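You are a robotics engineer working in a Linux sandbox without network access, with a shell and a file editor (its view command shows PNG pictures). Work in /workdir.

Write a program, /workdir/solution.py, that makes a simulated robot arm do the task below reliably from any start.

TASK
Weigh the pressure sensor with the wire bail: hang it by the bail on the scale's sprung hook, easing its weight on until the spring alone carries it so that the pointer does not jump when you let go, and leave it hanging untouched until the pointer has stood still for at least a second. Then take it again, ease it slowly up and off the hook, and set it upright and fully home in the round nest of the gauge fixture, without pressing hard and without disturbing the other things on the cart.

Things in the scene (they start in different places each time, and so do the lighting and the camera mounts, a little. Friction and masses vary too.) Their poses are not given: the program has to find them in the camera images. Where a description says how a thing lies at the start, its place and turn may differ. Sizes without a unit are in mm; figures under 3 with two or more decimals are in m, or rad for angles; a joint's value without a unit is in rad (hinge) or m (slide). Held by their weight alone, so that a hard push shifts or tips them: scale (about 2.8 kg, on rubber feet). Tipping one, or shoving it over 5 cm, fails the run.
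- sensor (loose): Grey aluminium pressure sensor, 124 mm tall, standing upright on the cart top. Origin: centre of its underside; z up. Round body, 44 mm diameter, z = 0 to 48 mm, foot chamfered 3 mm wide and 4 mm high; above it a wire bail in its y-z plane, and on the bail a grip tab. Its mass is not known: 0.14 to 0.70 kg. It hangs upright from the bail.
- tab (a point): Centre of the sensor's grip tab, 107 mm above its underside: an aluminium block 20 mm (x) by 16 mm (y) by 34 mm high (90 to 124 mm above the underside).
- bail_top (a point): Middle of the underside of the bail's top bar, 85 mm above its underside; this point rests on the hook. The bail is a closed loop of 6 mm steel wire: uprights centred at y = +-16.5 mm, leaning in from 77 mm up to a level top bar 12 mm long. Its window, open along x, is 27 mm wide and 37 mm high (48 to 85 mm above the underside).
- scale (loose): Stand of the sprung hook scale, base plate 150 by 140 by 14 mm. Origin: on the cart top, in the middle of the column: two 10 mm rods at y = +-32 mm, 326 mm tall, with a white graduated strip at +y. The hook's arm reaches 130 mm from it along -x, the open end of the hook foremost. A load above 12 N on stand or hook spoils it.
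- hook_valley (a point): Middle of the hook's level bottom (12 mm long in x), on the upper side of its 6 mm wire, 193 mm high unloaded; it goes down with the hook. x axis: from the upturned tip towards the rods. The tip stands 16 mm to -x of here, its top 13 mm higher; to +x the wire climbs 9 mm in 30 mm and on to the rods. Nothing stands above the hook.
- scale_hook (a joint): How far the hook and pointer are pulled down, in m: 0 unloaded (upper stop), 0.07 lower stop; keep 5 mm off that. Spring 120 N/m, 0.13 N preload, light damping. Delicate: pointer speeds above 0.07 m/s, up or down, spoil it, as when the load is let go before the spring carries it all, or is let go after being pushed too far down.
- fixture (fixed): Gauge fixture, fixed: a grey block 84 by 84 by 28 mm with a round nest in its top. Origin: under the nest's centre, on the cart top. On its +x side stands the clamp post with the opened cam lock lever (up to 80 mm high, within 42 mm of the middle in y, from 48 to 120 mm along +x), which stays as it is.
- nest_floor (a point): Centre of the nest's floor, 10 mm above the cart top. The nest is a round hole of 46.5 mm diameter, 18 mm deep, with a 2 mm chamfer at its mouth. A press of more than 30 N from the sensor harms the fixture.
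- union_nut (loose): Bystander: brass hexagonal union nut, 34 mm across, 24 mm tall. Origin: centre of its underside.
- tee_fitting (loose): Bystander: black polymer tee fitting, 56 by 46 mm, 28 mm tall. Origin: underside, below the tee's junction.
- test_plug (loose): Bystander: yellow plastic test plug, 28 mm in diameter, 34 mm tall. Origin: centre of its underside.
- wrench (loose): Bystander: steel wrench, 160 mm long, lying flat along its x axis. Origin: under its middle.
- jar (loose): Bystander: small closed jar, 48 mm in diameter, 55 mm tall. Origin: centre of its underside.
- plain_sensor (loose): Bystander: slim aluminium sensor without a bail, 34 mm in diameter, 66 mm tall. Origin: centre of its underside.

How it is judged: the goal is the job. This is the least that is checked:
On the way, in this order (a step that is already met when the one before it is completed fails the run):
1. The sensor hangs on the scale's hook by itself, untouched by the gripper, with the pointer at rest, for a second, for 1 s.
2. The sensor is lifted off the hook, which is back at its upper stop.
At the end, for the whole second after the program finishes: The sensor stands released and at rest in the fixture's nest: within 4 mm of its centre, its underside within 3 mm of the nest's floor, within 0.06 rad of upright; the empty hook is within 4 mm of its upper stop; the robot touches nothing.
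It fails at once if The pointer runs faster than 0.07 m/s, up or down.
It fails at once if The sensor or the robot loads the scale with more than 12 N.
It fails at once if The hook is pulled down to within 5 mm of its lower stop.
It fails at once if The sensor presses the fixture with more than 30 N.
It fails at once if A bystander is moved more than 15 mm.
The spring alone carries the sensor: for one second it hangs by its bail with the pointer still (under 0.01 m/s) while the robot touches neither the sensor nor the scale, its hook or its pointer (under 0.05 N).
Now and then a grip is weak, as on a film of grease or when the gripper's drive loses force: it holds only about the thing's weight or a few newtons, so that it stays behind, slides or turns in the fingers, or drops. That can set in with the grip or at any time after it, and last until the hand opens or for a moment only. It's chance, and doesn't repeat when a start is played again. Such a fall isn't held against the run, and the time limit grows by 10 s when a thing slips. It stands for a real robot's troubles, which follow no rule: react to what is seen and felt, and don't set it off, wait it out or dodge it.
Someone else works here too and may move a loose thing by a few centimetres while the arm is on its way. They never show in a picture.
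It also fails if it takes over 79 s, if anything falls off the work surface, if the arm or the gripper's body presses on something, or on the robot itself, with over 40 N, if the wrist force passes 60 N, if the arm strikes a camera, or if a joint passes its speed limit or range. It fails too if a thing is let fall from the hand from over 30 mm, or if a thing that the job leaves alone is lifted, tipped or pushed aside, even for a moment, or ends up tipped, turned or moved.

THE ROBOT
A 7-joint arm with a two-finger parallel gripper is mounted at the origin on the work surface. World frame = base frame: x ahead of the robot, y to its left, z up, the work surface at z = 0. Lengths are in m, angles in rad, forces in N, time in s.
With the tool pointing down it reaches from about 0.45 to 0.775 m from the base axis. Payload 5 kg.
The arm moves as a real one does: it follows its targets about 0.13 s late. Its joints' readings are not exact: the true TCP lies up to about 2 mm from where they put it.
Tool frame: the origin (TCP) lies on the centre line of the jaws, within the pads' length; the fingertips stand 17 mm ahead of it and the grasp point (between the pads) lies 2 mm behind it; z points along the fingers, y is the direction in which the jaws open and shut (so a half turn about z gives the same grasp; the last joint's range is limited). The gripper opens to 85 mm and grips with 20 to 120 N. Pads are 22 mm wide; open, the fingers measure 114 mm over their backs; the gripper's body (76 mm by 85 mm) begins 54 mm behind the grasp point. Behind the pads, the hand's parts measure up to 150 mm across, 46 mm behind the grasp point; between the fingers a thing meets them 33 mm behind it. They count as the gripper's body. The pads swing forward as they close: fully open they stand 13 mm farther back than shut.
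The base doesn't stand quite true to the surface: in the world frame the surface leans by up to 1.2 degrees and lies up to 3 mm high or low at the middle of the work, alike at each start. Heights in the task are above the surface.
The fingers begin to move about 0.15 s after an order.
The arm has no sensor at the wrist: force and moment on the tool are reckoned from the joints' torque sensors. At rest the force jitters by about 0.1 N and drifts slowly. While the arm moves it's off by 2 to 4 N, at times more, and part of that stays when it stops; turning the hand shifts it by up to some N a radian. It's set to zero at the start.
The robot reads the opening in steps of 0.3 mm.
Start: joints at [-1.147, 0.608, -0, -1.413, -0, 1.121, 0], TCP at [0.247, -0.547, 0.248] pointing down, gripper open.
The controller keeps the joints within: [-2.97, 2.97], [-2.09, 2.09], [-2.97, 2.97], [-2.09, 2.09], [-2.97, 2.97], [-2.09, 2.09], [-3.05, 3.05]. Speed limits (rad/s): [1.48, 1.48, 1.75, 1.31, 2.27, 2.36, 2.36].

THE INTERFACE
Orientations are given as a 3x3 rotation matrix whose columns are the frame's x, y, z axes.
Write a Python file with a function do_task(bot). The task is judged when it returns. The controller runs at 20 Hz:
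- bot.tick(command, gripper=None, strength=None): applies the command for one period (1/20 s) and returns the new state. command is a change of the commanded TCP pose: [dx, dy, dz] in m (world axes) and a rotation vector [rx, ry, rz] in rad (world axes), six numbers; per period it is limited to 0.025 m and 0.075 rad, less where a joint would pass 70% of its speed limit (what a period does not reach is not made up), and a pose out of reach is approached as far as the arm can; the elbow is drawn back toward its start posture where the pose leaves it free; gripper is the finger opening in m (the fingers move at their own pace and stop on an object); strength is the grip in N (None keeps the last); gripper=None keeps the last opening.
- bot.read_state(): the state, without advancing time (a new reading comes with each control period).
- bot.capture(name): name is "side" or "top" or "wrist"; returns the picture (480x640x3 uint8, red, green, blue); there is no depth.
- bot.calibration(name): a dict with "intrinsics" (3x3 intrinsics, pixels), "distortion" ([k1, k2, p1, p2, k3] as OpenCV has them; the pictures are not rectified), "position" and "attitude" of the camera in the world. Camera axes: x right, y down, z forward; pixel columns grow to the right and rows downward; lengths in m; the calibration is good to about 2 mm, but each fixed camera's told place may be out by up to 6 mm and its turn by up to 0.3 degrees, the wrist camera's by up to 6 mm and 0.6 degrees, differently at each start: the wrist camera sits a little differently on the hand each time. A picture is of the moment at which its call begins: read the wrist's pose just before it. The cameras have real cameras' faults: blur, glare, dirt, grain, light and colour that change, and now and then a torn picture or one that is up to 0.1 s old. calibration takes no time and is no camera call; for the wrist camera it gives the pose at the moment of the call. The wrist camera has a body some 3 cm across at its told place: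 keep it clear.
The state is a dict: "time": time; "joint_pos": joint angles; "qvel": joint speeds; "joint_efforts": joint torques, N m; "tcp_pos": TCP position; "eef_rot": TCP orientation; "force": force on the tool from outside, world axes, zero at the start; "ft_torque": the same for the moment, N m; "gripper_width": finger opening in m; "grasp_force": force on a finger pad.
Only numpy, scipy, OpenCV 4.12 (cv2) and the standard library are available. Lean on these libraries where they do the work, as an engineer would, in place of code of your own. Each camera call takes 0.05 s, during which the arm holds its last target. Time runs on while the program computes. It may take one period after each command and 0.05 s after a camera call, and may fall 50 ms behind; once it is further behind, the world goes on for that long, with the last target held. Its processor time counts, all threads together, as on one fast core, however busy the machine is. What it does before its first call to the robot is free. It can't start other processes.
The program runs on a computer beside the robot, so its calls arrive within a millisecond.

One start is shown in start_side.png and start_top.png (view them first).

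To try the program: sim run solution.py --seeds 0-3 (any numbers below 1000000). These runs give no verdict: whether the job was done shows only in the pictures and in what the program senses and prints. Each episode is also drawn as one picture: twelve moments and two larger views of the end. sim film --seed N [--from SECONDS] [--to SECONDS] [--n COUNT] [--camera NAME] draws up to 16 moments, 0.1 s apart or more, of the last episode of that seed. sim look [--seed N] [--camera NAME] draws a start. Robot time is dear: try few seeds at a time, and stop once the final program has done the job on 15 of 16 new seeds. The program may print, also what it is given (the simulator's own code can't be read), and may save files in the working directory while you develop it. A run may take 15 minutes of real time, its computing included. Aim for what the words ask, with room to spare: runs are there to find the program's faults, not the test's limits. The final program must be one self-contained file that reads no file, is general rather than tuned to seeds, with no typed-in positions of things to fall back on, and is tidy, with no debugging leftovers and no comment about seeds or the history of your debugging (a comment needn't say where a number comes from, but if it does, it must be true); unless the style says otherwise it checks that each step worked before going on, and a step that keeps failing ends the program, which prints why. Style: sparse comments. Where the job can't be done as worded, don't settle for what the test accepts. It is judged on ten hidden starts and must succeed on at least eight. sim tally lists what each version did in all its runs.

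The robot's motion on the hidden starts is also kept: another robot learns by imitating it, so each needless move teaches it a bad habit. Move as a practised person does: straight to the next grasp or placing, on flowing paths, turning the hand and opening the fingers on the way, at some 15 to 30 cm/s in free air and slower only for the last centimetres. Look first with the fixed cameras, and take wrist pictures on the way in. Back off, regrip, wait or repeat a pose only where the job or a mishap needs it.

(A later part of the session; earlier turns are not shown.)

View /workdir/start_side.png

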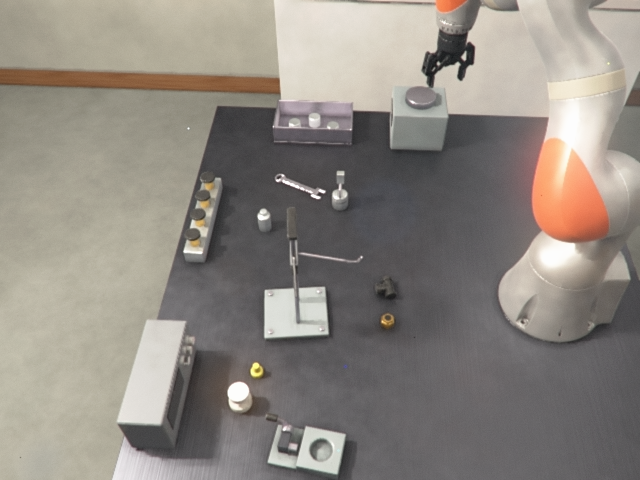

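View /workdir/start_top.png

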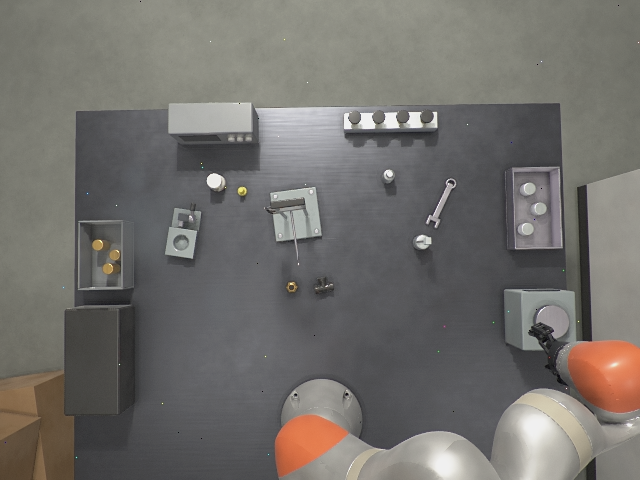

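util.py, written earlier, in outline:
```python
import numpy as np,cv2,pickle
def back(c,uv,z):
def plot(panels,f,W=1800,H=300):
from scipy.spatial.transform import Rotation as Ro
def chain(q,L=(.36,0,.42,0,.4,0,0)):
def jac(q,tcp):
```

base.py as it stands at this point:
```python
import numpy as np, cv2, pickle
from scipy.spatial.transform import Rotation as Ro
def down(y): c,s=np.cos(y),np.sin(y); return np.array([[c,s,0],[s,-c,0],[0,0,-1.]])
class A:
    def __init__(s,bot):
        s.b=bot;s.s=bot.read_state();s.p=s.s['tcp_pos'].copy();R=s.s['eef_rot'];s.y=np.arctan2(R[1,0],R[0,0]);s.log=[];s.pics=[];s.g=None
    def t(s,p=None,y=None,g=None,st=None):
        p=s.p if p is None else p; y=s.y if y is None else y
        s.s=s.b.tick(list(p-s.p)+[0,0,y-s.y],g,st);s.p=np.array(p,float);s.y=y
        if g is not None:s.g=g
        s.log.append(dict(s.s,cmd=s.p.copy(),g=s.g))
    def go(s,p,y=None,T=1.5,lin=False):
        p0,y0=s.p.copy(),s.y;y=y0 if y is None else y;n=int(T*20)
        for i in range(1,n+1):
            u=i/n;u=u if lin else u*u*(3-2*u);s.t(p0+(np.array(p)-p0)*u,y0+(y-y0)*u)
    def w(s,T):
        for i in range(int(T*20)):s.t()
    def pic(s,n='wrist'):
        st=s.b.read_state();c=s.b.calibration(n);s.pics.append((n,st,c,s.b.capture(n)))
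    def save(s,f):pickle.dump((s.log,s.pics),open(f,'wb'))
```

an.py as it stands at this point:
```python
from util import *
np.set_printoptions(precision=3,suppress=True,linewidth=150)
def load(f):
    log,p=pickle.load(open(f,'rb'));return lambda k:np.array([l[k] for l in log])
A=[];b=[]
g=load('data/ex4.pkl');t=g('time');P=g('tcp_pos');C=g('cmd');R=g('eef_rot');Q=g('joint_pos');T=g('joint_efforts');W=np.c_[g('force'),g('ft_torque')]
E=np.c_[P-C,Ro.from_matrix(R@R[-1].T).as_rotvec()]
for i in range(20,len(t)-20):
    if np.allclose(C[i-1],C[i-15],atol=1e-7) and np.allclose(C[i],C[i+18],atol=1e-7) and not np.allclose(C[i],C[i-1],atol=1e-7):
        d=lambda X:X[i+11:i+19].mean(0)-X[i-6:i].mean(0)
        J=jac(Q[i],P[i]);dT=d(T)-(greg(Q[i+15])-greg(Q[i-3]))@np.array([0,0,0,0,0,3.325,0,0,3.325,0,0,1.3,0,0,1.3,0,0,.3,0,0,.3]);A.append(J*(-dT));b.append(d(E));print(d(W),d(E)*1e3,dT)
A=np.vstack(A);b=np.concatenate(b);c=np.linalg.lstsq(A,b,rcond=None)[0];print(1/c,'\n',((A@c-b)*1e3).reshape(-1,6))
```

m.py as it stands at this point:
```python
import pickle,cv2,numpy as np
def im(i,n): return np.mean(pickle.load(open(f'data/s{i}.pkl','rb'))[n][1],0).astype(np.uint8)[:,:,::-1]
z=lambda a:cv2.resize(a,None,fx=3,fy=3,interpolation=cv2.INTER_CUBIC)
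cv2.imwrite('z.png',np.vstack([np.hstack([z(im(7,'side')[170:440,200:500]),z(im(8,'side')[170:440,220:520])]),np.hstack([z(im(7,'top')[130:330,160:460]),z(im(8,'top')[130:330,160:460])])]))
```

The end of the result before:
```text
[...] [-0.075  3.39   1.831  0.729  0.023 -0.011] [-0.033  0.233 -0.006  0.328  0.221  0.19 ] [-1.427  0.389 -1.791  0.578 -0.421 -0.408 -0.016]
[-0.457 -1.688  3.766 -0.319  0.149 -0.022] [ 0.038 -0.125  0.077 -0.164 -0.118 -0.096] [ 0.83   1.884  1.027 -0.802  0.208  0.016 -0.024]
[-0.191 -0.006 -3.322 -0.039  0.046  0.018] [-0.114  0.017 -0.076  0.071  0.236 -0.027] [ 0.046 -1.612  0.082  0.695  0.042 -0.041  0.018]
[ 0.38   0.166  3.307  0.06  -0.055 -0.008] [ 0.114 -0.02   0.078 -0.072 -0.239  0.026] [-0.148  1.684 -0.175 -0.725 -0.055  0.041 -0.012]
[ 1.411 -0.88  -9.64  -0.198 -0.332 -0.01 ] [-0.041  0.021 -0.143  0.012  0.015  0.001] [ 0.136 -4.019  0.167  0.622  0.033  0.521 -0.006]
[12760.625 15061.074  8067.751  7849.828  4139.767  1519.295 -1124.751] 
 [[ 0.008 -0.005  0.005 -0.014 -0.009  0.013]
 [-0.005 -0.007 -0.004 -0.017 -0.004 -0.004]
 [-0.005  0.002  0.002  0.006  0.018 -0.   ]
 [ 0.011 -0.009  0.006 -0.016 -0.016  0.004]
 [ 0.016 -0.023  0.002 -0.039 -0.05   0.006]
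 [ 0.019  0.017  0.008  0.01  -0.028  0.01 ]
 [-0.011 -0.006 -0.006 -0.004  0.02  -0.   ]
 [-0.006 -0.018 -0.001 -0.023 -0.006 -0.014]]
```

```bash
cd /workdir; cat > an.py <<'E'
from util import *
from scipy.optimize import least_squares
np.set_printoptions(precision=3,suppress=True,linewidth=150)
D=[]
def load(f):
    global t,P,C,R,Q,T,W,E
    log,p=pickle.load(open(f,'rb'));g=lambda k:np.array([l[k] for l in log])
    t=g('time');P=g('tcp_pos');C=g('cmd');R=g('eef_rot');Q=g('joint_pos');T=g('joint_efforts');W=np.c_[g('force'),g('ft_torque')]
def add(a,b,s,wa=None):
    E=np.c_[P-C,Ro.from_matrix(R@R[b.start].T).as_rotvec()];wa=wa or a
    J=jac(Q[b.start],P[b.start]);dT=T[b].mean(0)-T[wa].mean(0)-(greg(Q[b].mean(0))-greg(Q[wa].mean(0)))@np.array([0,0,0,0,0,3.325,0,0,3.325,0,0,1.3,0,0,1.3,0,0,.3,0,0,.3])
    w=np.linalg.pinv(J.T)@-dT;w[:3]=(W[b].mean(0)-W[wa].mean(0))[:3]
    D.append((J,E[b].mean(0)-E[a].mean(0),w,s))
load('data/ex4.pkl')
for i in range(20,len(t)-20):
    if np.allclose(C[i-1],C[i-15],atol=1e-7) and np.allclose(C[i],C[i+18],atol=1e-7) and not np.allclose(C[i],C[i-1],atol=1e-7): add(slice(i-6,i),slice(i+11,i+19),.2)
load('data/ex2.pkl');S=lambda a,b:slice(np.searchsorted(t,a),np.searchsorted(t,b))
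add(S(10.6,11.3),S(11.6,12.3),.05);add(S(26.2,27),S(27.4,28.1),.05);add(S(9,9.5),S(10.6,11.3),.1);add(S(7.5,7.9),S(8.2,8.8),.1)
load('data/ex3.pkl')
for tt in (4.95,8.85,14.25,20.2,25.5):
    i=np.argmin(abs(t-tt));j=i-3
    while not(np.allclose(C[j],C[j-7]) and C[j,2]>.027):j-=1
    add(slice(j,j+1),slice(i-1,i+1),.9,slice(i-17,i-13))
def res(x,show=0):
    r=[]
    for J,e,w,s in D:
        f=np.linalg.solve((J/np.exp(x))@J.T,e);r.append((f-w)/s*[1,1,1,3,3,3])
        if show:print(w,f-w)
    return np.r_[np.concatenate(r),(x-x0)*1]
x0=np.log([14e3,14e3,8e3,8e3,3e3,1700,1000]);o=least_squares(res,x0);print(np.exp(o.x),np.sqrt(np.diag(np.linalg.inv(o.jac.T@o.jac))));res(o.x,1)
load('data/ex2.pkl');from base import down
for a,b,y in ((13.9,14.05,1.035),(15.7,15.95,1.035),(18.3,18.55,.14),(19.8,20,.14),(24,26,1.035),(27.5,28,1.035)):
    s=S(a,b);J=jac(Q[s.start],P[s.start]);E=np.c_[(P-C)[s],Ro.from_matrix(R[s]@down(y).T).as_rotvec()]
    f=np.linalg.solve((J/np.exp(o.x))@J.T,E.T).T;print(f.mean(0),f.std(0))
load('data/ex1.pkl')
for a,b,y in ((2.55,2.65,-.6),(6,6.3,-.6),(10.25,10.4,.14),(13.4,13.7,.14),(19,19.3,.14),(28,31,.14)):
    s=S(a,b);J=jac(Q[s.start],P[s.start]);E=np.c_[(P-C)[s],Ro.from_matrix(R[s]@down(y).T).as_rotvec()]
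    f=np.linalg.solve((J/np.exp(o.x))@J.T,E.T).T;print(f.mean(0),f.std(0))
E
python3 an.py
```

```text
[10341.981 14204.935 10467.028  7828.173  2382.198  1702.734   373.311] [0.205 0.009 0.242 0.013 0.389 0.023 0.868]
[-0.922  0.045  1.297 -0.004  0.028 -0.001] [-0.235 -0.134 -0.015  0.095 -0.073  0.002]
[ 1.899 -0.012 -2.091  0.016 -0.019  0.003] [ 0.2   -0.05   0.1    0.085 -0.     0.008]
[-1.124 -1.635  0.65  -0.041  0.023  0.006] [ 0.021 -0.081 -0.205  0.021 -0.022 -0.021]
[-0.075  3.39   1.831  0.078 -0.    -0.007] [-0.157  0.11  -0.007  0.012 -0.04   0.034]
[-0.457 -1.688  3.766 -0.043  0.051 -0.032] [-0.25   0.259  0.13   0.076 -0.022  0.021]
[-0.191 -0.006 -3.322 -0.015  0.003  0.019] [-0.265 -0.348 -0.095  0.003 -0.035 -0.021]
[ 0.38   0.166  3.307 -0.012  0.012 -0.016] [ 0.031  0.098  0.173  0.074 -0.003  0.021]
[ 1.411 -0.88  -9.64   0.    -0.014 -0.004] [ 0.155  0.176  0.406 -0.015 -0.047  0.005]
[ 0.089 -0.682  2.541  0.035  0.004  0.012] [ 0.164  0.507 -0.092 -0.008  0.032 -0.013]
[ 0.444 -0.119  1.097  0.005  0.007 -0.017] [-0.242  0.025  0.136  0.006  0.006  0.016]
[-0.96   0.73   2.98   0.071  0.116  0.026] [ 0.196 -0.307  0.318 -0.021  0.022 -0.025]
[ 0.207 -0.146 -1.424 -0.01  -0.024 -0.006] [-0.244  0.237  0.191  0.003 -0.002  0.007]
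[-5.884  5.994 36.024  0.135  0.142  0.034] [-1.128 -0.27  -0.206 -0.077 -0.047 -0.032]
[-2.671 -0.426 13.755  0.177  0.087 -0.078] [ 0.029  1.672  0.45  -0.084  0.026  0.082]
[-6.858  2.438 33.607 -0.226  0.268 -0.054] [ 0.135  0.494  0.642  0.16  -0.107  0.058]
[-9.088 -2.524 39.012 -0.083  0.199  0.076] [ 0.936 -0.995  0.465  0.1    0.035 -0.074]
[-4.901 -5.308 23.604  0.038  0.222 -0.066] [-1.196  0.513 -1.355 -0.13  -0.112  0.07 ]
[-0.05   0.035 -1.362 -0.045  0.008 -0.004] [0.054 0.002 0.07  0.007 0.016 0.001]
[-0.011  0.065 -1.342 -0.039  0.015 -0.002] [0.105 0.041 0.046 0.011 0.033 0.   ]
[ 0.323  0.013 -1.364 -0.007  0.106  0.001] [0.093 0.04  0.032 0.009 0.024 0.001]
[ 0.316  0.042 -1.287 -0.028  0.115 -0.001] [0.089 0.04  0.028 0.011 0.027 0.   ]
[-0.113  0.122 -1.306 -0.07  -0.01  -0.004] [0.088 0.049 0.055 0.016 0.026 0.001]
[ 0.015  0.023 -0.028 -0.062 -0.015 -0.004] [0.086 0.043 0.082 0.018 0.023 0.001]
[ 0.465 -0.275  0.079  0.094  0.155  0.002] [0.098 0.051 0.024 0.013 0.024 0.001]
[ 0.384 -0.15   0.018  0.061  0.13   0.002] [0.08  0.05  0.036 0.015 0.021 0.001]
[ 0.486 -0.166  0.085  0.048  0.167 -0.005] [0.087 0.057 0.043 0.02  0.021 0.004]
[ 0.307  0.017  0.128 -0.004  0.113  0.001] [0.055 0.035 0.057 0.013 0.015 0.001]
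[ 0.251  0.022  0.098 -0.003  0.097  0.001] [0.051 0.04  0.05  0.015 0.015 0.001]
[ 0.191 -0.003  0.138 -0.001  0.076  0.001] [0.076 0.037 0.052 0.013 0.022 0.001]
```

```bash
cd /workdir; cat > m.py <<'E'
from util import *
p1=pickle.load(open('data/ex1.pkl','rb'))[1];p2=pickle.load(open('data/ex2.pkl','rb'))[1]
def z(a,x,y,w=200,h=240,k=3):
    a=cv2.cvtColor(a[y:y+h,x:x+w],cv2.COLOR_RGB2GRAY);a=(255*(a/255.)**.6).astype(np.uint8);return cv2.resize(a,None,fx=k,fy=k,interpolation=cv2.INTER_CUBIC)
W=[pickle.load(open(f'data/s{i}.pkl','rb'))['wrist'][1][0] for i in range(12)]
cv2.imwrite('z.png',np.vstack([np.hstack([z(p1[2][3],290,140),z(p2[1][3],270,190),z(p2[5][3],280,190)]),np.hstack([z(p1[4][3],290,0),z(p1[4][3],120,240),z(p1[4][3],440,240)])]))
cv2.imwrite('w.png',np.vstack([np.hstack([z(w,0,280,640,200,1) for w in W[i:i+3]]) for i in (0,3,6,9)]))
E
python3 m.py
```

View /workdir/z.png

View /workdir/w.png

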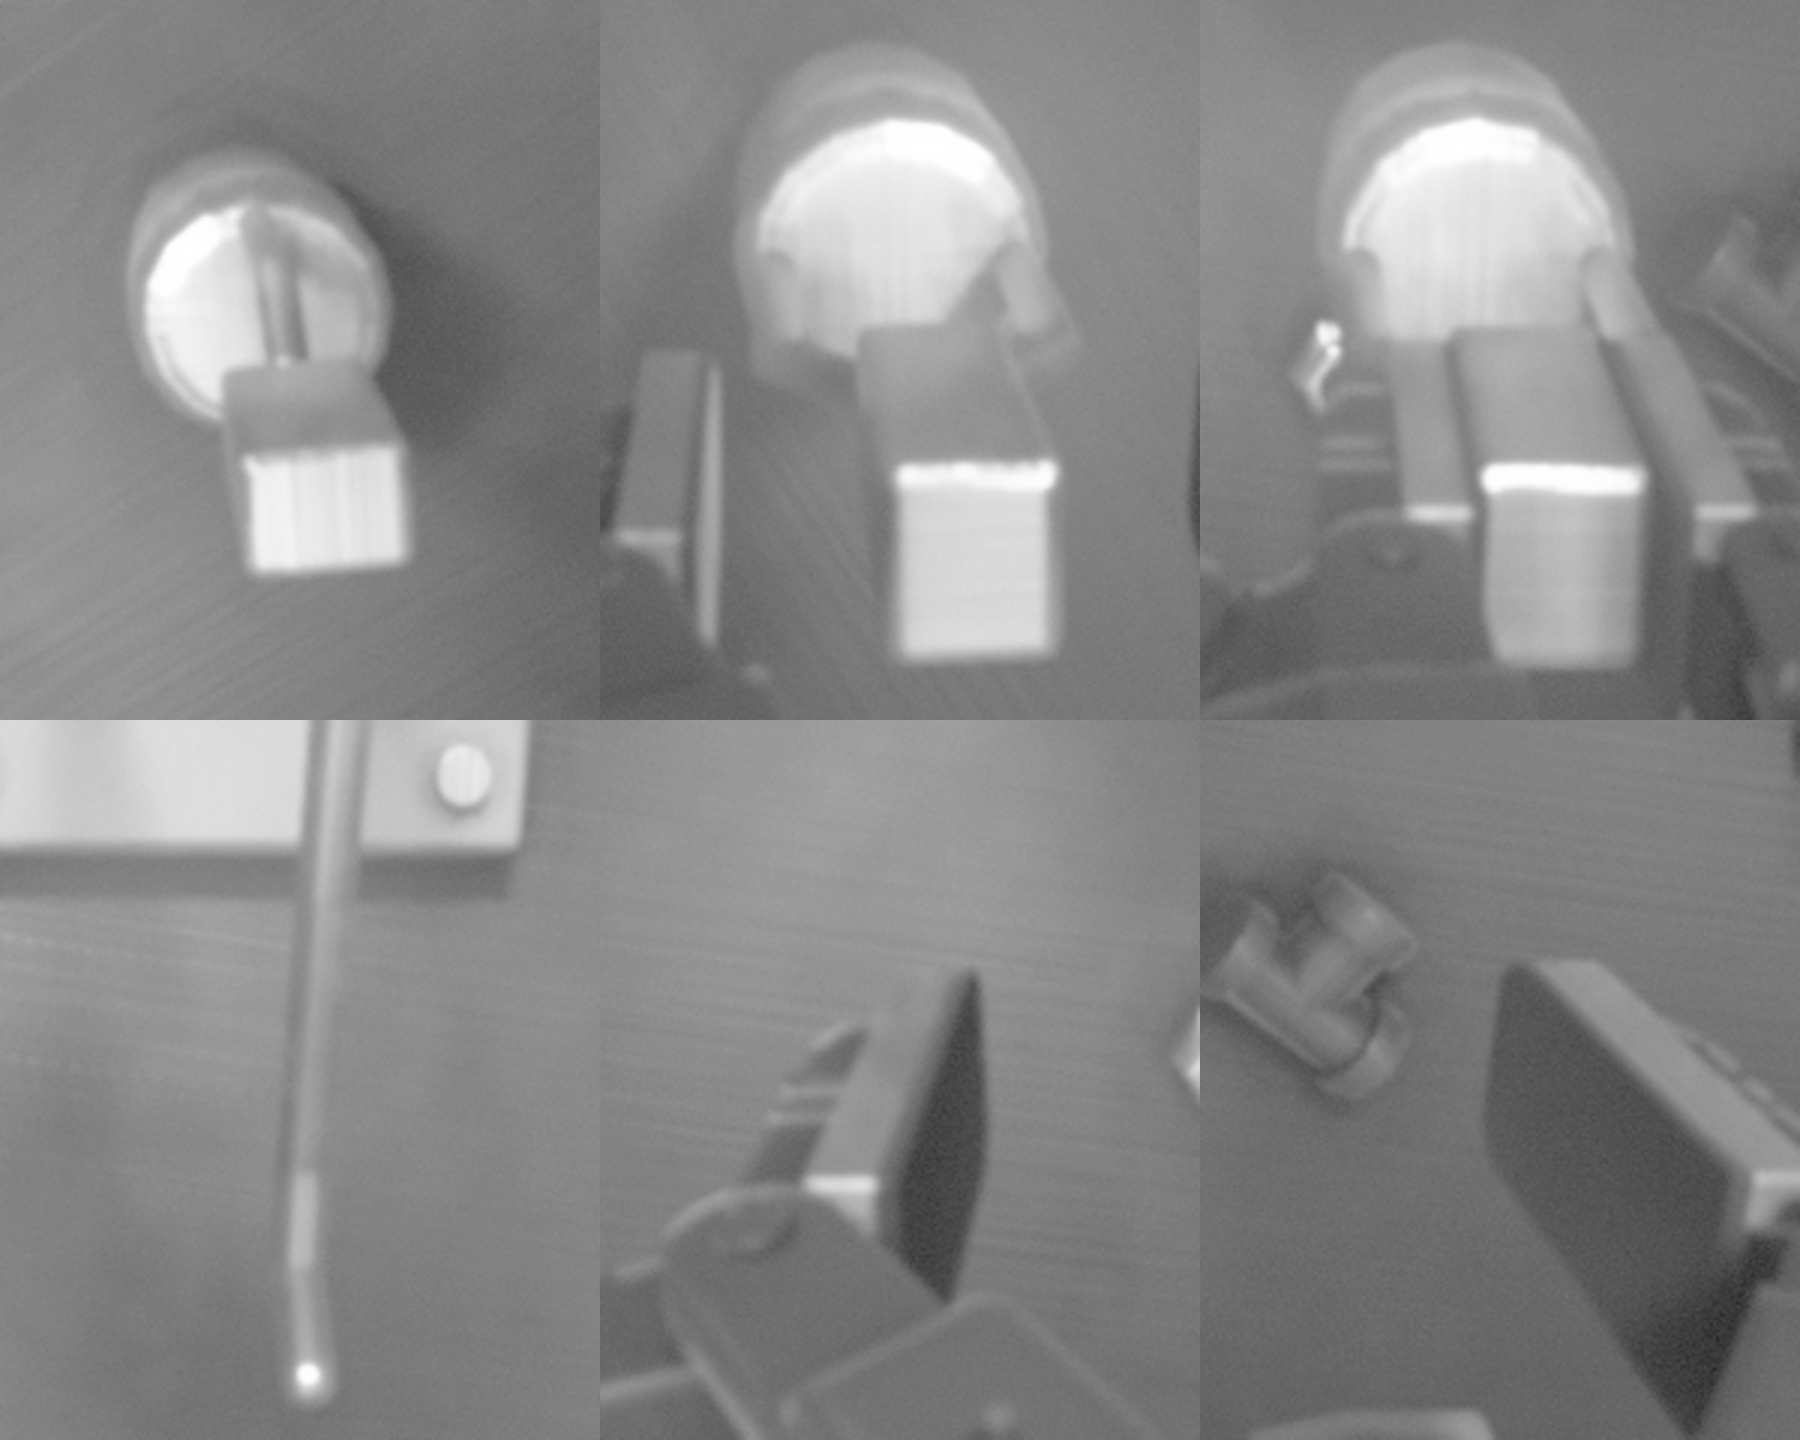

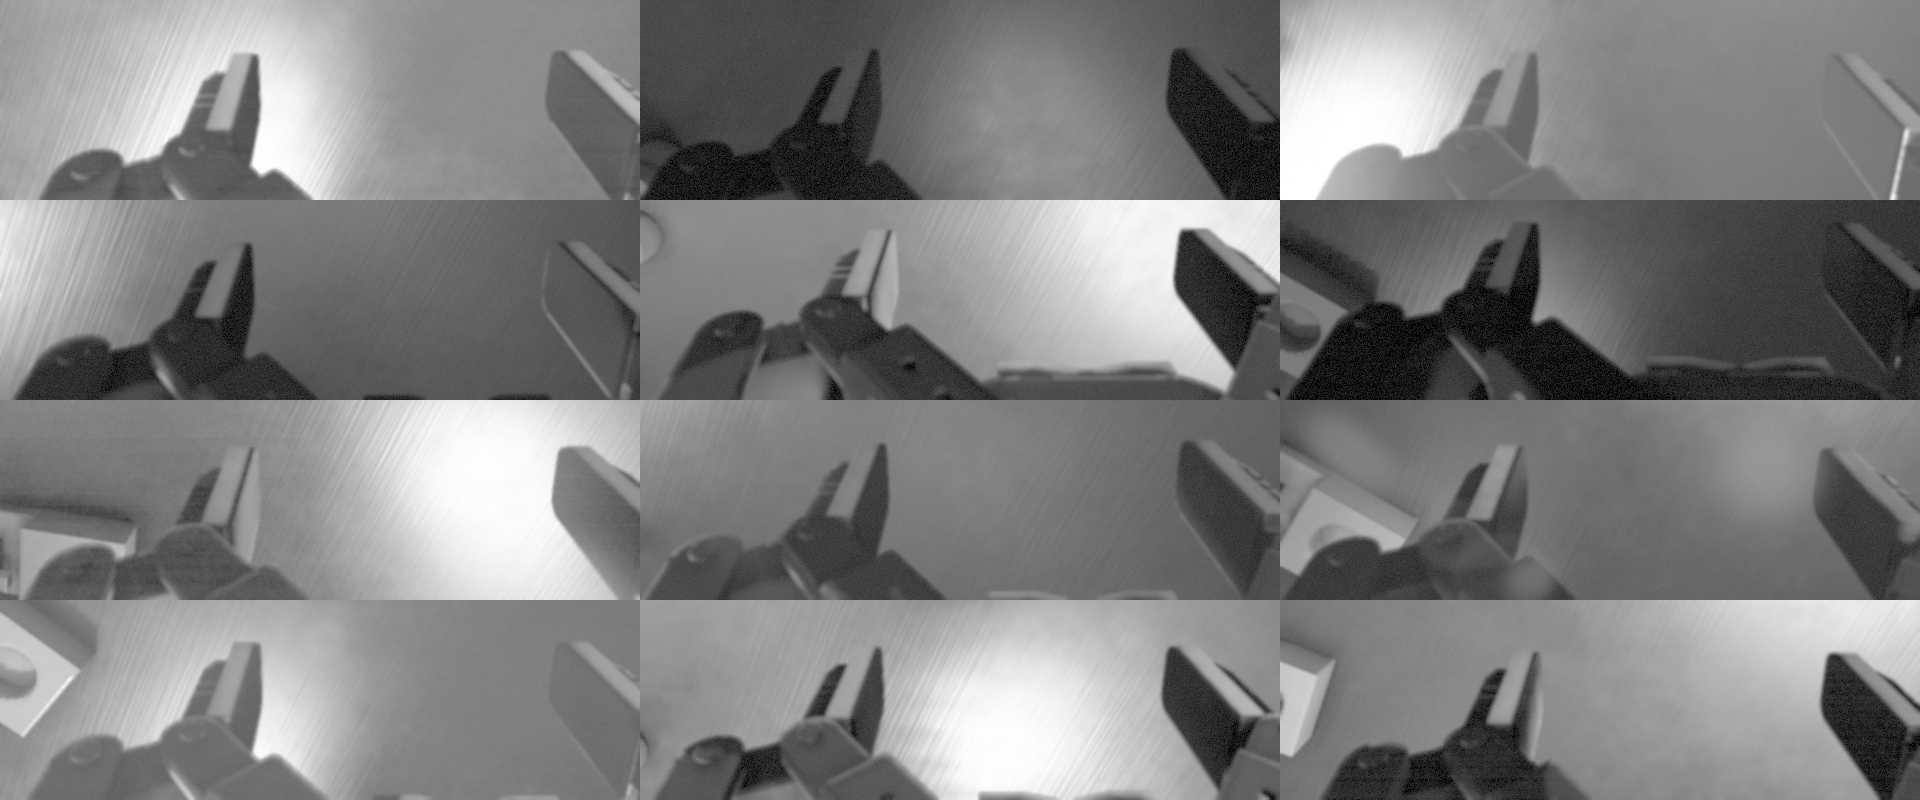

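```bash
cd /workdir; cat > part1.py <<'E'
"""Weigh the bailed pressure sensor on the hook scale, then seat it in the gauge fixture.

All poses are kept in the cart's frame (z = 0 on the cart top).
"""
from collections import deque

import cv2
import numpy as np
from scipy.spatial import ConvexHull
from scipy.spatial.transform import Rotation

cv2.setNumThreads(1)

MM = 0.001
DT = 0.05


def frame(xyz=(0, 0, 0), rotvec=(0, 0, 0)):
    T = np.eye(4)
    T[:3, :3] = Rotation.from_rotvec(rotvec).as_matrix()
    T[:3, 3] = xyz
    return T


def join(position, attitude):
    T = frame(position)
    T[:3, :3] = attitude
    return T


def standing(x, y, yaw, z=0.0):
    return frame((x, y, z), (0, 0, yaw))


def apply(T, points):
    return np.asarray(points) @ T[:3, :3].T + T[:3, 3]


def yaw_of(T):
    return np.arctan2(T[1, 0], T[0, 0])


def wrap(angle, period=2 * np.pi):
    return (angle + period / 2) % period - period / 2


inv = np.linalg.inv
norm = np.linalg.norm

# The cart top in the base frame, found by touching it with the fingertips.
CART = frame((0, 0, 0.0050), (0.0006, 0.0066, 0))


# ---------------------------------------------------------------- shapes (mm)

def box(x, y, z):
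    return np.array([(a, b, c) for a in x for b in y for c in z], float)


def ring(r, z, x=0, y=0, n=24):
    a = np.arange(n) * 2 * np.pi / n
    return np.c_[x + r * np.cos(a), y + r * np.sin(a), np.full(n, z)]


def rect(x, y, z):
    return np.array([(x[0], y[0], z), (x[1], y[0], z), (x[1], y[1], z), (x[0], y[1], z)], float)


def wire(points, r):
    parts = []
    for a, b in zip(points, points[1:]):
        turn = Rotation.align_vectors([np.subtract(b, a)], [(0, 0, 1)])[0]
        section = turn.apply(ring(r, 0, n=12))
        parts.append(np.r_[section + a, section + b])
    return parts


class Shape:
    """Edge model of a thing: convex solids, rounded wires, drawn loops and level outlines."""

    def __init__(self, solids, wires=(), loops=(), outlines=(), step=3.0):
        self.parts = [v * MM for v in (*solids, *wires)]
        self.outlines = [o * MM for o in outlines]
        self.templates = {}
        rows, planes = [], []

        def add(a, b, n1, n2, sharp):
            length = norm(b - a)
            n = max(1, round(length / step / MM))
            for u in (np.arange(n) + 0.5) / n:
                rows.append(np.r_[a + u * (b - a), (b - a) / length, n1, n2, sharp])

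        for k, vertices in enumerate(self.parts):
            hull = ConvexHull(vertices)
            normals = hull.equations[:, :3]
            planes.append(np.unique(hull.equations.round(6), axis=0))
            axis = vertices[-1] - vertices[len(vertices) // 2 - 1]
            for i, j in ((i, j) for i, row in enumerate(hull.neighbors) for j in row if j > i):
                cos = normals[i] @ normals[j]
                a, b = vertices[np.intersect1d(hull.simplices[i], hull.simplices[j])]
                wire_end = k >= len(solids) and abs((b - a) @ axis) < 0.5 * axis @ axis
                if cos < 0.9999 and not wire_end:
                    add(a, b, normals[i], normals[j], cos < 0.8)
        for loop in loops:
            for a, b in zip(loop * MM, np.roll(loop * MM, 1, 0)):
                add(a, b, (0, 0, 1), (0, 0, 1), True)
        self.rows = np.array(rows)
        self.planes = np.vstack(planes)
        self.starts = np.cumsum([0] + [len(p) for p in planes[:-1]])

    def edges(self, eye):
        """Points and tangents of the edges that can be seen from eye."""
        p, tangent, n1, n2, sharp = np.split(self.rows, [3, 6, 9, 12], 1)
        ray = eye - p
        a, b = (ray * n1).sum(1) > 0, (ray * n2).sum(1) > 0
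        keep = np.where(sharp[:, 0] > 0, a | b, a ^ b)
        p, tangent, ray = p[keep], tangent[keep], ray[keep]
        height = p @ self.planes[:, :3].T + self.planes[:, 3] + 0.1 * MM
        slope = ray @ self.planes[:, :3].T + 1e-12
        cross = -height / slope
        enter = np.maximum.reduceat(np.where(slope < 0, cross, 0), self.starts, 1)
        leave = np.minimum.reduceat(np.where(slope > 0, cross, 1), self.starts, 1)
        seen = ~(np.maximum(enter, 0) < leave).any(1)
        return p[seen], tangent[seen]

    def template(self, index, yaw, cell):
        """Edge-direction picture of one level outline, turned by yaw."""
        key = index, round(yaw, 3), cell
        if key not in self.templates:
            loop = apply(standing(0, 0, yaw), self.outlines[index])[:, :2] / cell
            half = int(abs(loop).max()) + 2
            picture = np.zeros((2 * half + 1, 2 * half + 1, 2), np.float32)
            for a, b in zip(loop + half, np.roll(loop + half, 1, 0)):
                angle = 2 * np.arctan2(*(b - a)[::-1]) + np.pi
                cv2.line(picture, np.rint(a).astype(int), np.rint(b).astype(int),
                         (np.cos(angle), np.sin(angle)))
            self.templates[key] = picture / np.count_nonzero(picture.any(2))
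        return self.templates[key]


BAIL = [(0, -16.5, 48), (0, -16.5, 77), (0, -6, 88), (0, 6, 88), (0, 16.5, 77), (0, 16.5, 48)]
SENSOR = Shape(
    [np.r_[ring(19, 0), ring(22, 4), ring(22, 38)],
     np.r_[ring(19.5, 38), ring(19.5, 47)],
     box((-10, 10), (-8, 8), (90, 124))],
    wire(BAIL, 3),
    outlines=[ring(19.5, 47), rect((-10, 10), (-8, 8), 124)], step=2.0)

HOOK = [(-146, 0, 203), (-136, 0, 190), (-124, 0, 190), (-94, 0, 199), (-8, 0, 199)]
SCALE = Shape(
    [box((-70, 80), (-70, 70), (0, 14)), box((-9, 9), (-42, 42), (326, 338))],
    wire(HOOK, 3) + wire([(0, -32, 14), (0, -32, 326)], 5) + wire([(0, 32, 14), (0, 32, 326)], 5),
    outlines=[rect((-70, 80), (-70, 70), 14), rect((-148, -8), (-3, 3), 198)], step=4.0)

FIXTURE = Shape(
    [box((-42, 42), (-42, 42), (0, 28)), box((42, 110), (-40, 40), (0, 8))],
    loops=[ring(24.5, 27.5, n=48)],
    outlines=[rect((-42, 42), (-42, 42), 28), ring(24.5, 28)], step=4.0)


def pad_tip(width):
    """How far the fingertips stand ahead of the TCP, in mm; they swing on a 57 mm link."""
    return 57 * np.sqrt(1 - (width / 114 - 0.105) ** 2) - 39.7


def pads(width):
    tip = pad_tip(width)
    return [box((-11, 11), (s * width / 2, s * (width / 2 + 7.5)), (tip - 37.5, tip)) for s in (-1, 1)]


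def links(width):
    top = pad_tip(width) - 37.5
    return [box((-14, 14), (s * (width / 2 + 4), s * (width / 2 + 15)), (top - 10, top + 22)) for s in (-1, 1)] + \
        [box((-19, 19), (s * (width / 2 - 2), s * 75), (top - 30, top - 2)) for s in (-1, 1)] + \
        [box((-25, 25), (-45, 45), (-75, -45))]


OPEN_PADS = Shape(pads(85), step=1.0)


# ---------------------------------------------------------------- vision

def direction_field(gray):
    """Edge directions as doubled-angle vectors, about unit length on a clear edge."""
    gx, gy = (cv2.Sobel(gray, cv2.CV_32F, *d, scale=1 / 8) for d in ((1, 0), (0, 1)))
    size = cv2.magnitude(gx, gy)
    floor = cv2.blur(size, (21, 21)) + 0.6
    scale = 1 / ((size + floor) * size + 1e-6)
    return cv2.merge([(gx * gx - gy * gy) * scale, 2 * gx * gy * scale])


def sample(picture, uv):
    uv = uv.astype(np.float32).reshape(len(uv), -1, 2)
    return cv2.remap(picture, uv, None, cv2.INTER_LINEAR)


class View:
    """One picture with the pose of its camera."""

    def __init__(self, rgb, calibration, pose):
        self.K, self.pose = calibration["intrinsics"], pose
        gray = np.asarray(rgb, np.float32).mean(2)
        if np.any(calibration["distortion"]):
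            gray = cv2.undistort(gray, self.K, calibration["distortion"])
        self.gray = cv2.GaussianBlur(gray, (0, 0), 0.7)
        self.gradient = cv2.merge([cv2.Sobel(self.gray, cv2.CV_32F, *d, scale=1 / 8) for d in ((1, 0), (0, 1))])
        self.field = direction_field(self.gray)
        self.free = np.zeros(gray.shape, np.float32)
        self.free[4:-4, 4:-4] = 1

    def project(self, points):
        p = apply(inv(self.pose), points) @ self.K.T
        return p[:, :2] / np.maximum(p[:, 2:], 0.01)

    def hide(self, parts, T):
        for part in parts:
            outline = cv2.convexHull(np.rint(self.project(apply(T, part))).astype(np.int32))
            cv2.fillConvexPoly(self.free, outline, 0)
            cv2.polylines(self.free, [outline], True, 0, 7)

    def plan(self, corner, size, cell, z):
        """Direction field of the picture as laid on the level plane at height z."""
        grid = np.array([[cell, 0, corner[0]], [0, cell, corner[1]], [0, 0, z], [0, 0, 1]])
        H = self.K @ inv(self.pose)[:3] @ grid
        flags = cv2.INTER_LINEAR | cv2.WARP_INVERSE_MAP
        pixels = cell * self.K[0, 0] / (self.pose[2, 3] - z)
        gray = cv2.GaussianBlur(self.gray, (0, 0), pixels / 2) if pixels > 1.5 else self.gray
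        gray = cv2.warpPerspective(gray, H, size, flags=flags, borderMode=cv2.BORDER_REPLICATE)
        free = cv2.warpPerspective(self.free, H, size, flags=flags)
        return direction_field(gray) * free[..., None]

    def matches(self, shape, centre, reach, yaws, cell):
        """Outline match for each yaw on a grid of places around centre."""
        n = np.ceil(np.broadcast_to(reach, 2) / cell).astype(int)
        total = np.zeros((len(yaws), 2 * n[1] + 1, 2 * n[0] + 1), np.float32)
        for index, outline in enumerate(shape.outlines):
            margin = int(norm(outline[:, :2], axis=1).max() / cell) + 3
            plan = self.plan(centre - (n + margin) * cell, 2 * (n + margin) + 1, cell, outline[0, 2])
            round_one = len(outline) > 4
            for k, yaw in enumerate(yaws[:1] if round_one else yaws):
                template = shape.template(index, 0 if round_one else yaw, cell)
                cut = margin - len(template) // 2
                total[slice(None) if round_one else k] += cv2.matchTemplate(
                    plan[cut:-cut, cut:-cut], template, cv2.TM_CCORR)
        return total

    def trace(self, shape, T):
        p, tangent = shape.edges(apply(inv(T), self.pose[:3, 3]))
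        uv = self.project(apply(T, p))
        along = self.project(apply(T, p + tangent * MM)) - uv
        normal = along[:, ::-1] * (1, -1) / (norm(along, axis=1, keepdims=True) + 1e-9)
        keep = sample(self.free, uv)[:, 0] > 0.99
        return p[keep], uv[keep], normal[keep]

    def support(self, shape, T):
        """How well the picture's edges bear out the pose, 0 to about 0.7."""
        _, uv, n = self.trace(shape, T)
        if len(uv) < 15:
            return 0.0
        field = sample(self.field, uv[:, None] + np.array([-1, 0, 1])[:, None] * n[:, None])
        doubled = np.c_[n[:, 0] ** 2 - n[:, 1] ** 2, 2 * n[:, 0] * n[:, 1]]
        return float((field * doubled[:, None]).sum(2).max(1).mean())

    def fit(self, shape, T, sigma, spreads=(3, 2, 1.3, 1), pivot=(0, 0, 0)):
        """Pull the shape's edges onto the picture's. sigma bounds the shift and turn in its own axes."""
        start, total = T, np.zeros(6)
        for spread in spreads:
            p, uv, n = self.trace(shape, T)
            if len(p) < 15:
                break
            offsets = np.linspace(-2.5, 2.5, 31) * spread
            g = sample(self.gradient, uv[:, None] + offsets[:, None] * n[:, None])
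            across = abs((g * n[:, None]).sum(2))
            along = abs(g[..., 0] * n[:, 1:] - g[..., 1] * n[:, :1])
            strength = np.maximum(across - along, 0)
            peak = np.zeros_like(strength)
            peak[:, 1:-1] = (across[:, 1:-1] >= across[:, :-2]) & (across[:, 1:-1] >= across[:, 2:])
            merit = peak * strength * np.exp(-0.5 * (offsets / (1.5 * spread)) ** 2)
            error, best = offsets[merit.argmax(1)], merit.max(1)
            weight = best / (best + 3.0) / 4
            moves = [np.broadcast_to(e, p.shape) for e in np.eye(3)] + [np.cross(e, p - pivot) for e in np.eye(3)]
            J = np.stack([((self.project(apply(T, p + 1e-4 * m)) - uv) * n).sum(1) for m in moves], 1) / 1e-4
            prior = 1 / np.square(sigma)
            step = np.zeros(6)
            for _ in range(4):
                w = weight / (1 + ((error - J @ step) / spread) ** 2)
                step = np.linalg.solve((J.T * w) @ J + np.diag(prior), (J.T * w) @ error - prior * total)
            total += step
            T = start @ frame(np.add(pivot, total[:3]), total[3:]) @ frame(np.negative(pivot))
        return T


ON_CART = (0.02, 0.02, 1e-5, 1e-5, 1e-5, 0.3)


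def peaks(score, centre, yaws, cell, count, apart):
    """The best separate places in a stack of match maps, as (x, y, yaw)."""
    best, found = score.max(0), []
    middle = np.array(best.shape[::-1]) // 2
    for _ in range(count):
        spot = cv2.minMaxLoc(best)[3]
        found.append((*(centre + (spot - middle) * cell), yaws[score[:, spot[1], spot[0]].argmax()]))
        cv2.circle(best, spot, int(apart / cell), -9, -1)
    return found
E
cat > ov.py <<'E'
from part1 import *
import pickle
def overlay(v,items,pad=25,size=450,box_=None):
    uvs=[v.trace(s,T)[1] for s,T in items];a=np.vstack(uvs)
    c=(a.min(0)+a.max(0))/2;h=(a.max(0)-a.min(0)).max()/2+pad
    if box_ is not None:c,h=np.array(box_[:2]),box_[2]
    k=size/2/h;M=np.array([[k,0,size/2-k*c[0]],[0,k,size/2-k*c[1]]])
    g=cv2.warpAffine(v.gray,M,(size,size),flags=cv2.INTER_CUBIC);g=(255*np.clip(g/255,0,1)**.7).astype(np.uint8)
    im=cv2.cvtColor(g,cv2.COLOR_GRAY2BGR)
    for p in a@M[:,:2].T+M[:,2]: cv2.circle(im,(int(round(p[0])),int(round(p[1]))),1,(0,0,255),-1)
    return im
def txt(im,s):cv2.putText(im,s,(3,16),0,.5,(0,255,255),1);return im
def mosaic(ims,f,n=4):
    ims=list(ims)
    while len(ims)%n:ims.append(ims[0]*0)
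    cv2.imwrite(f,np.vstack([np.hstack(ims[i:i+n]) for i in range(0,len(ims),n)]))
def cam(c):return inv(CART)@join(c['position'],c['attitude'])
def start(i):
    d=pickle.load(open(f'data/s{i}.pkl','rb'))
    return d,[View(d[n][1][0],d[n][0],cam(d[n][0])) for n in('top','side')]
np.set_printoptions(precision=4,suppress=True,linewidth=150)
E
cat > t1.py <<'E'
from ov import *
ims=[]
d,vs=start(7)
for v in vs:
  for s,T in ((SCALE,standing(.706,.068,.14)),(FIXTURE,standing(.419,.319,-.16))):
    T=v.fit(s,T,ON_CART);ims.append(txt(overlay(v,[(s,T)],10,600),'%.2f'%v.support(s,T)))
p1=pickle.load(open('data/ex1.pkl','rb'))[1];p2=pickle.load(open('data/ex2.pkl','rb'))[1]
for p,s,T in ((p1[2],SENSOR,standing(.533,-.199,1.035)),(p2[1],SENSOR,standing(.533,-.199,1.035)),(p1[4],SCALE,standing(.706,.068,.14)),(p1[9],FIXTURE,standing(.419,.319,-.16))):
    v=View(p[3],p[2],cam(p[2]));T=v.fit(s,T,ON_CART,(6,4,3,2,1));print(T[:3,3],yaw_of(T));ims.append(txt(overlay(v,[(s,T)],10,600),'%.2f'%v.support(s,T)))
p=p1[4];v=View(p[3],p[2],inv(join(p[1]['tcp_pos'],p[1]['eef_rot']))@join(p[2]['position'],p[2]['attitude']))
T=v.fit(OPEN_PADS,np.eye(4),[.004]*3+[.006]*3,(6,4,3,2,1),v.pose[:3,3]);print(T);ims.append(overlay(v,[(OPEN_PADS,T)],10,600))
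mosaic(ims,'z.png',3)
E
python3 t1.py
```

View /workdir/z.png

```text
[ 0.5316 -0.1991 -0.    ] 1.0930460965984514
[ 0.5312 -0.2     0.    ] 1.0951444352621102
[ 0.7051  0.0663 -0.    ] 0.14361570743036586
[0.4142 0.3194 0.    ] -0.13751416693367638
[[ 1.     -0.0024 -0.0013  0.0012]
 [ 0.0024  1.     -0.0014 -0.0009]
 [ 0.0013  0.0014  1.     -0.0029]
 [ 0.      0.      0.      1.    ]]
```

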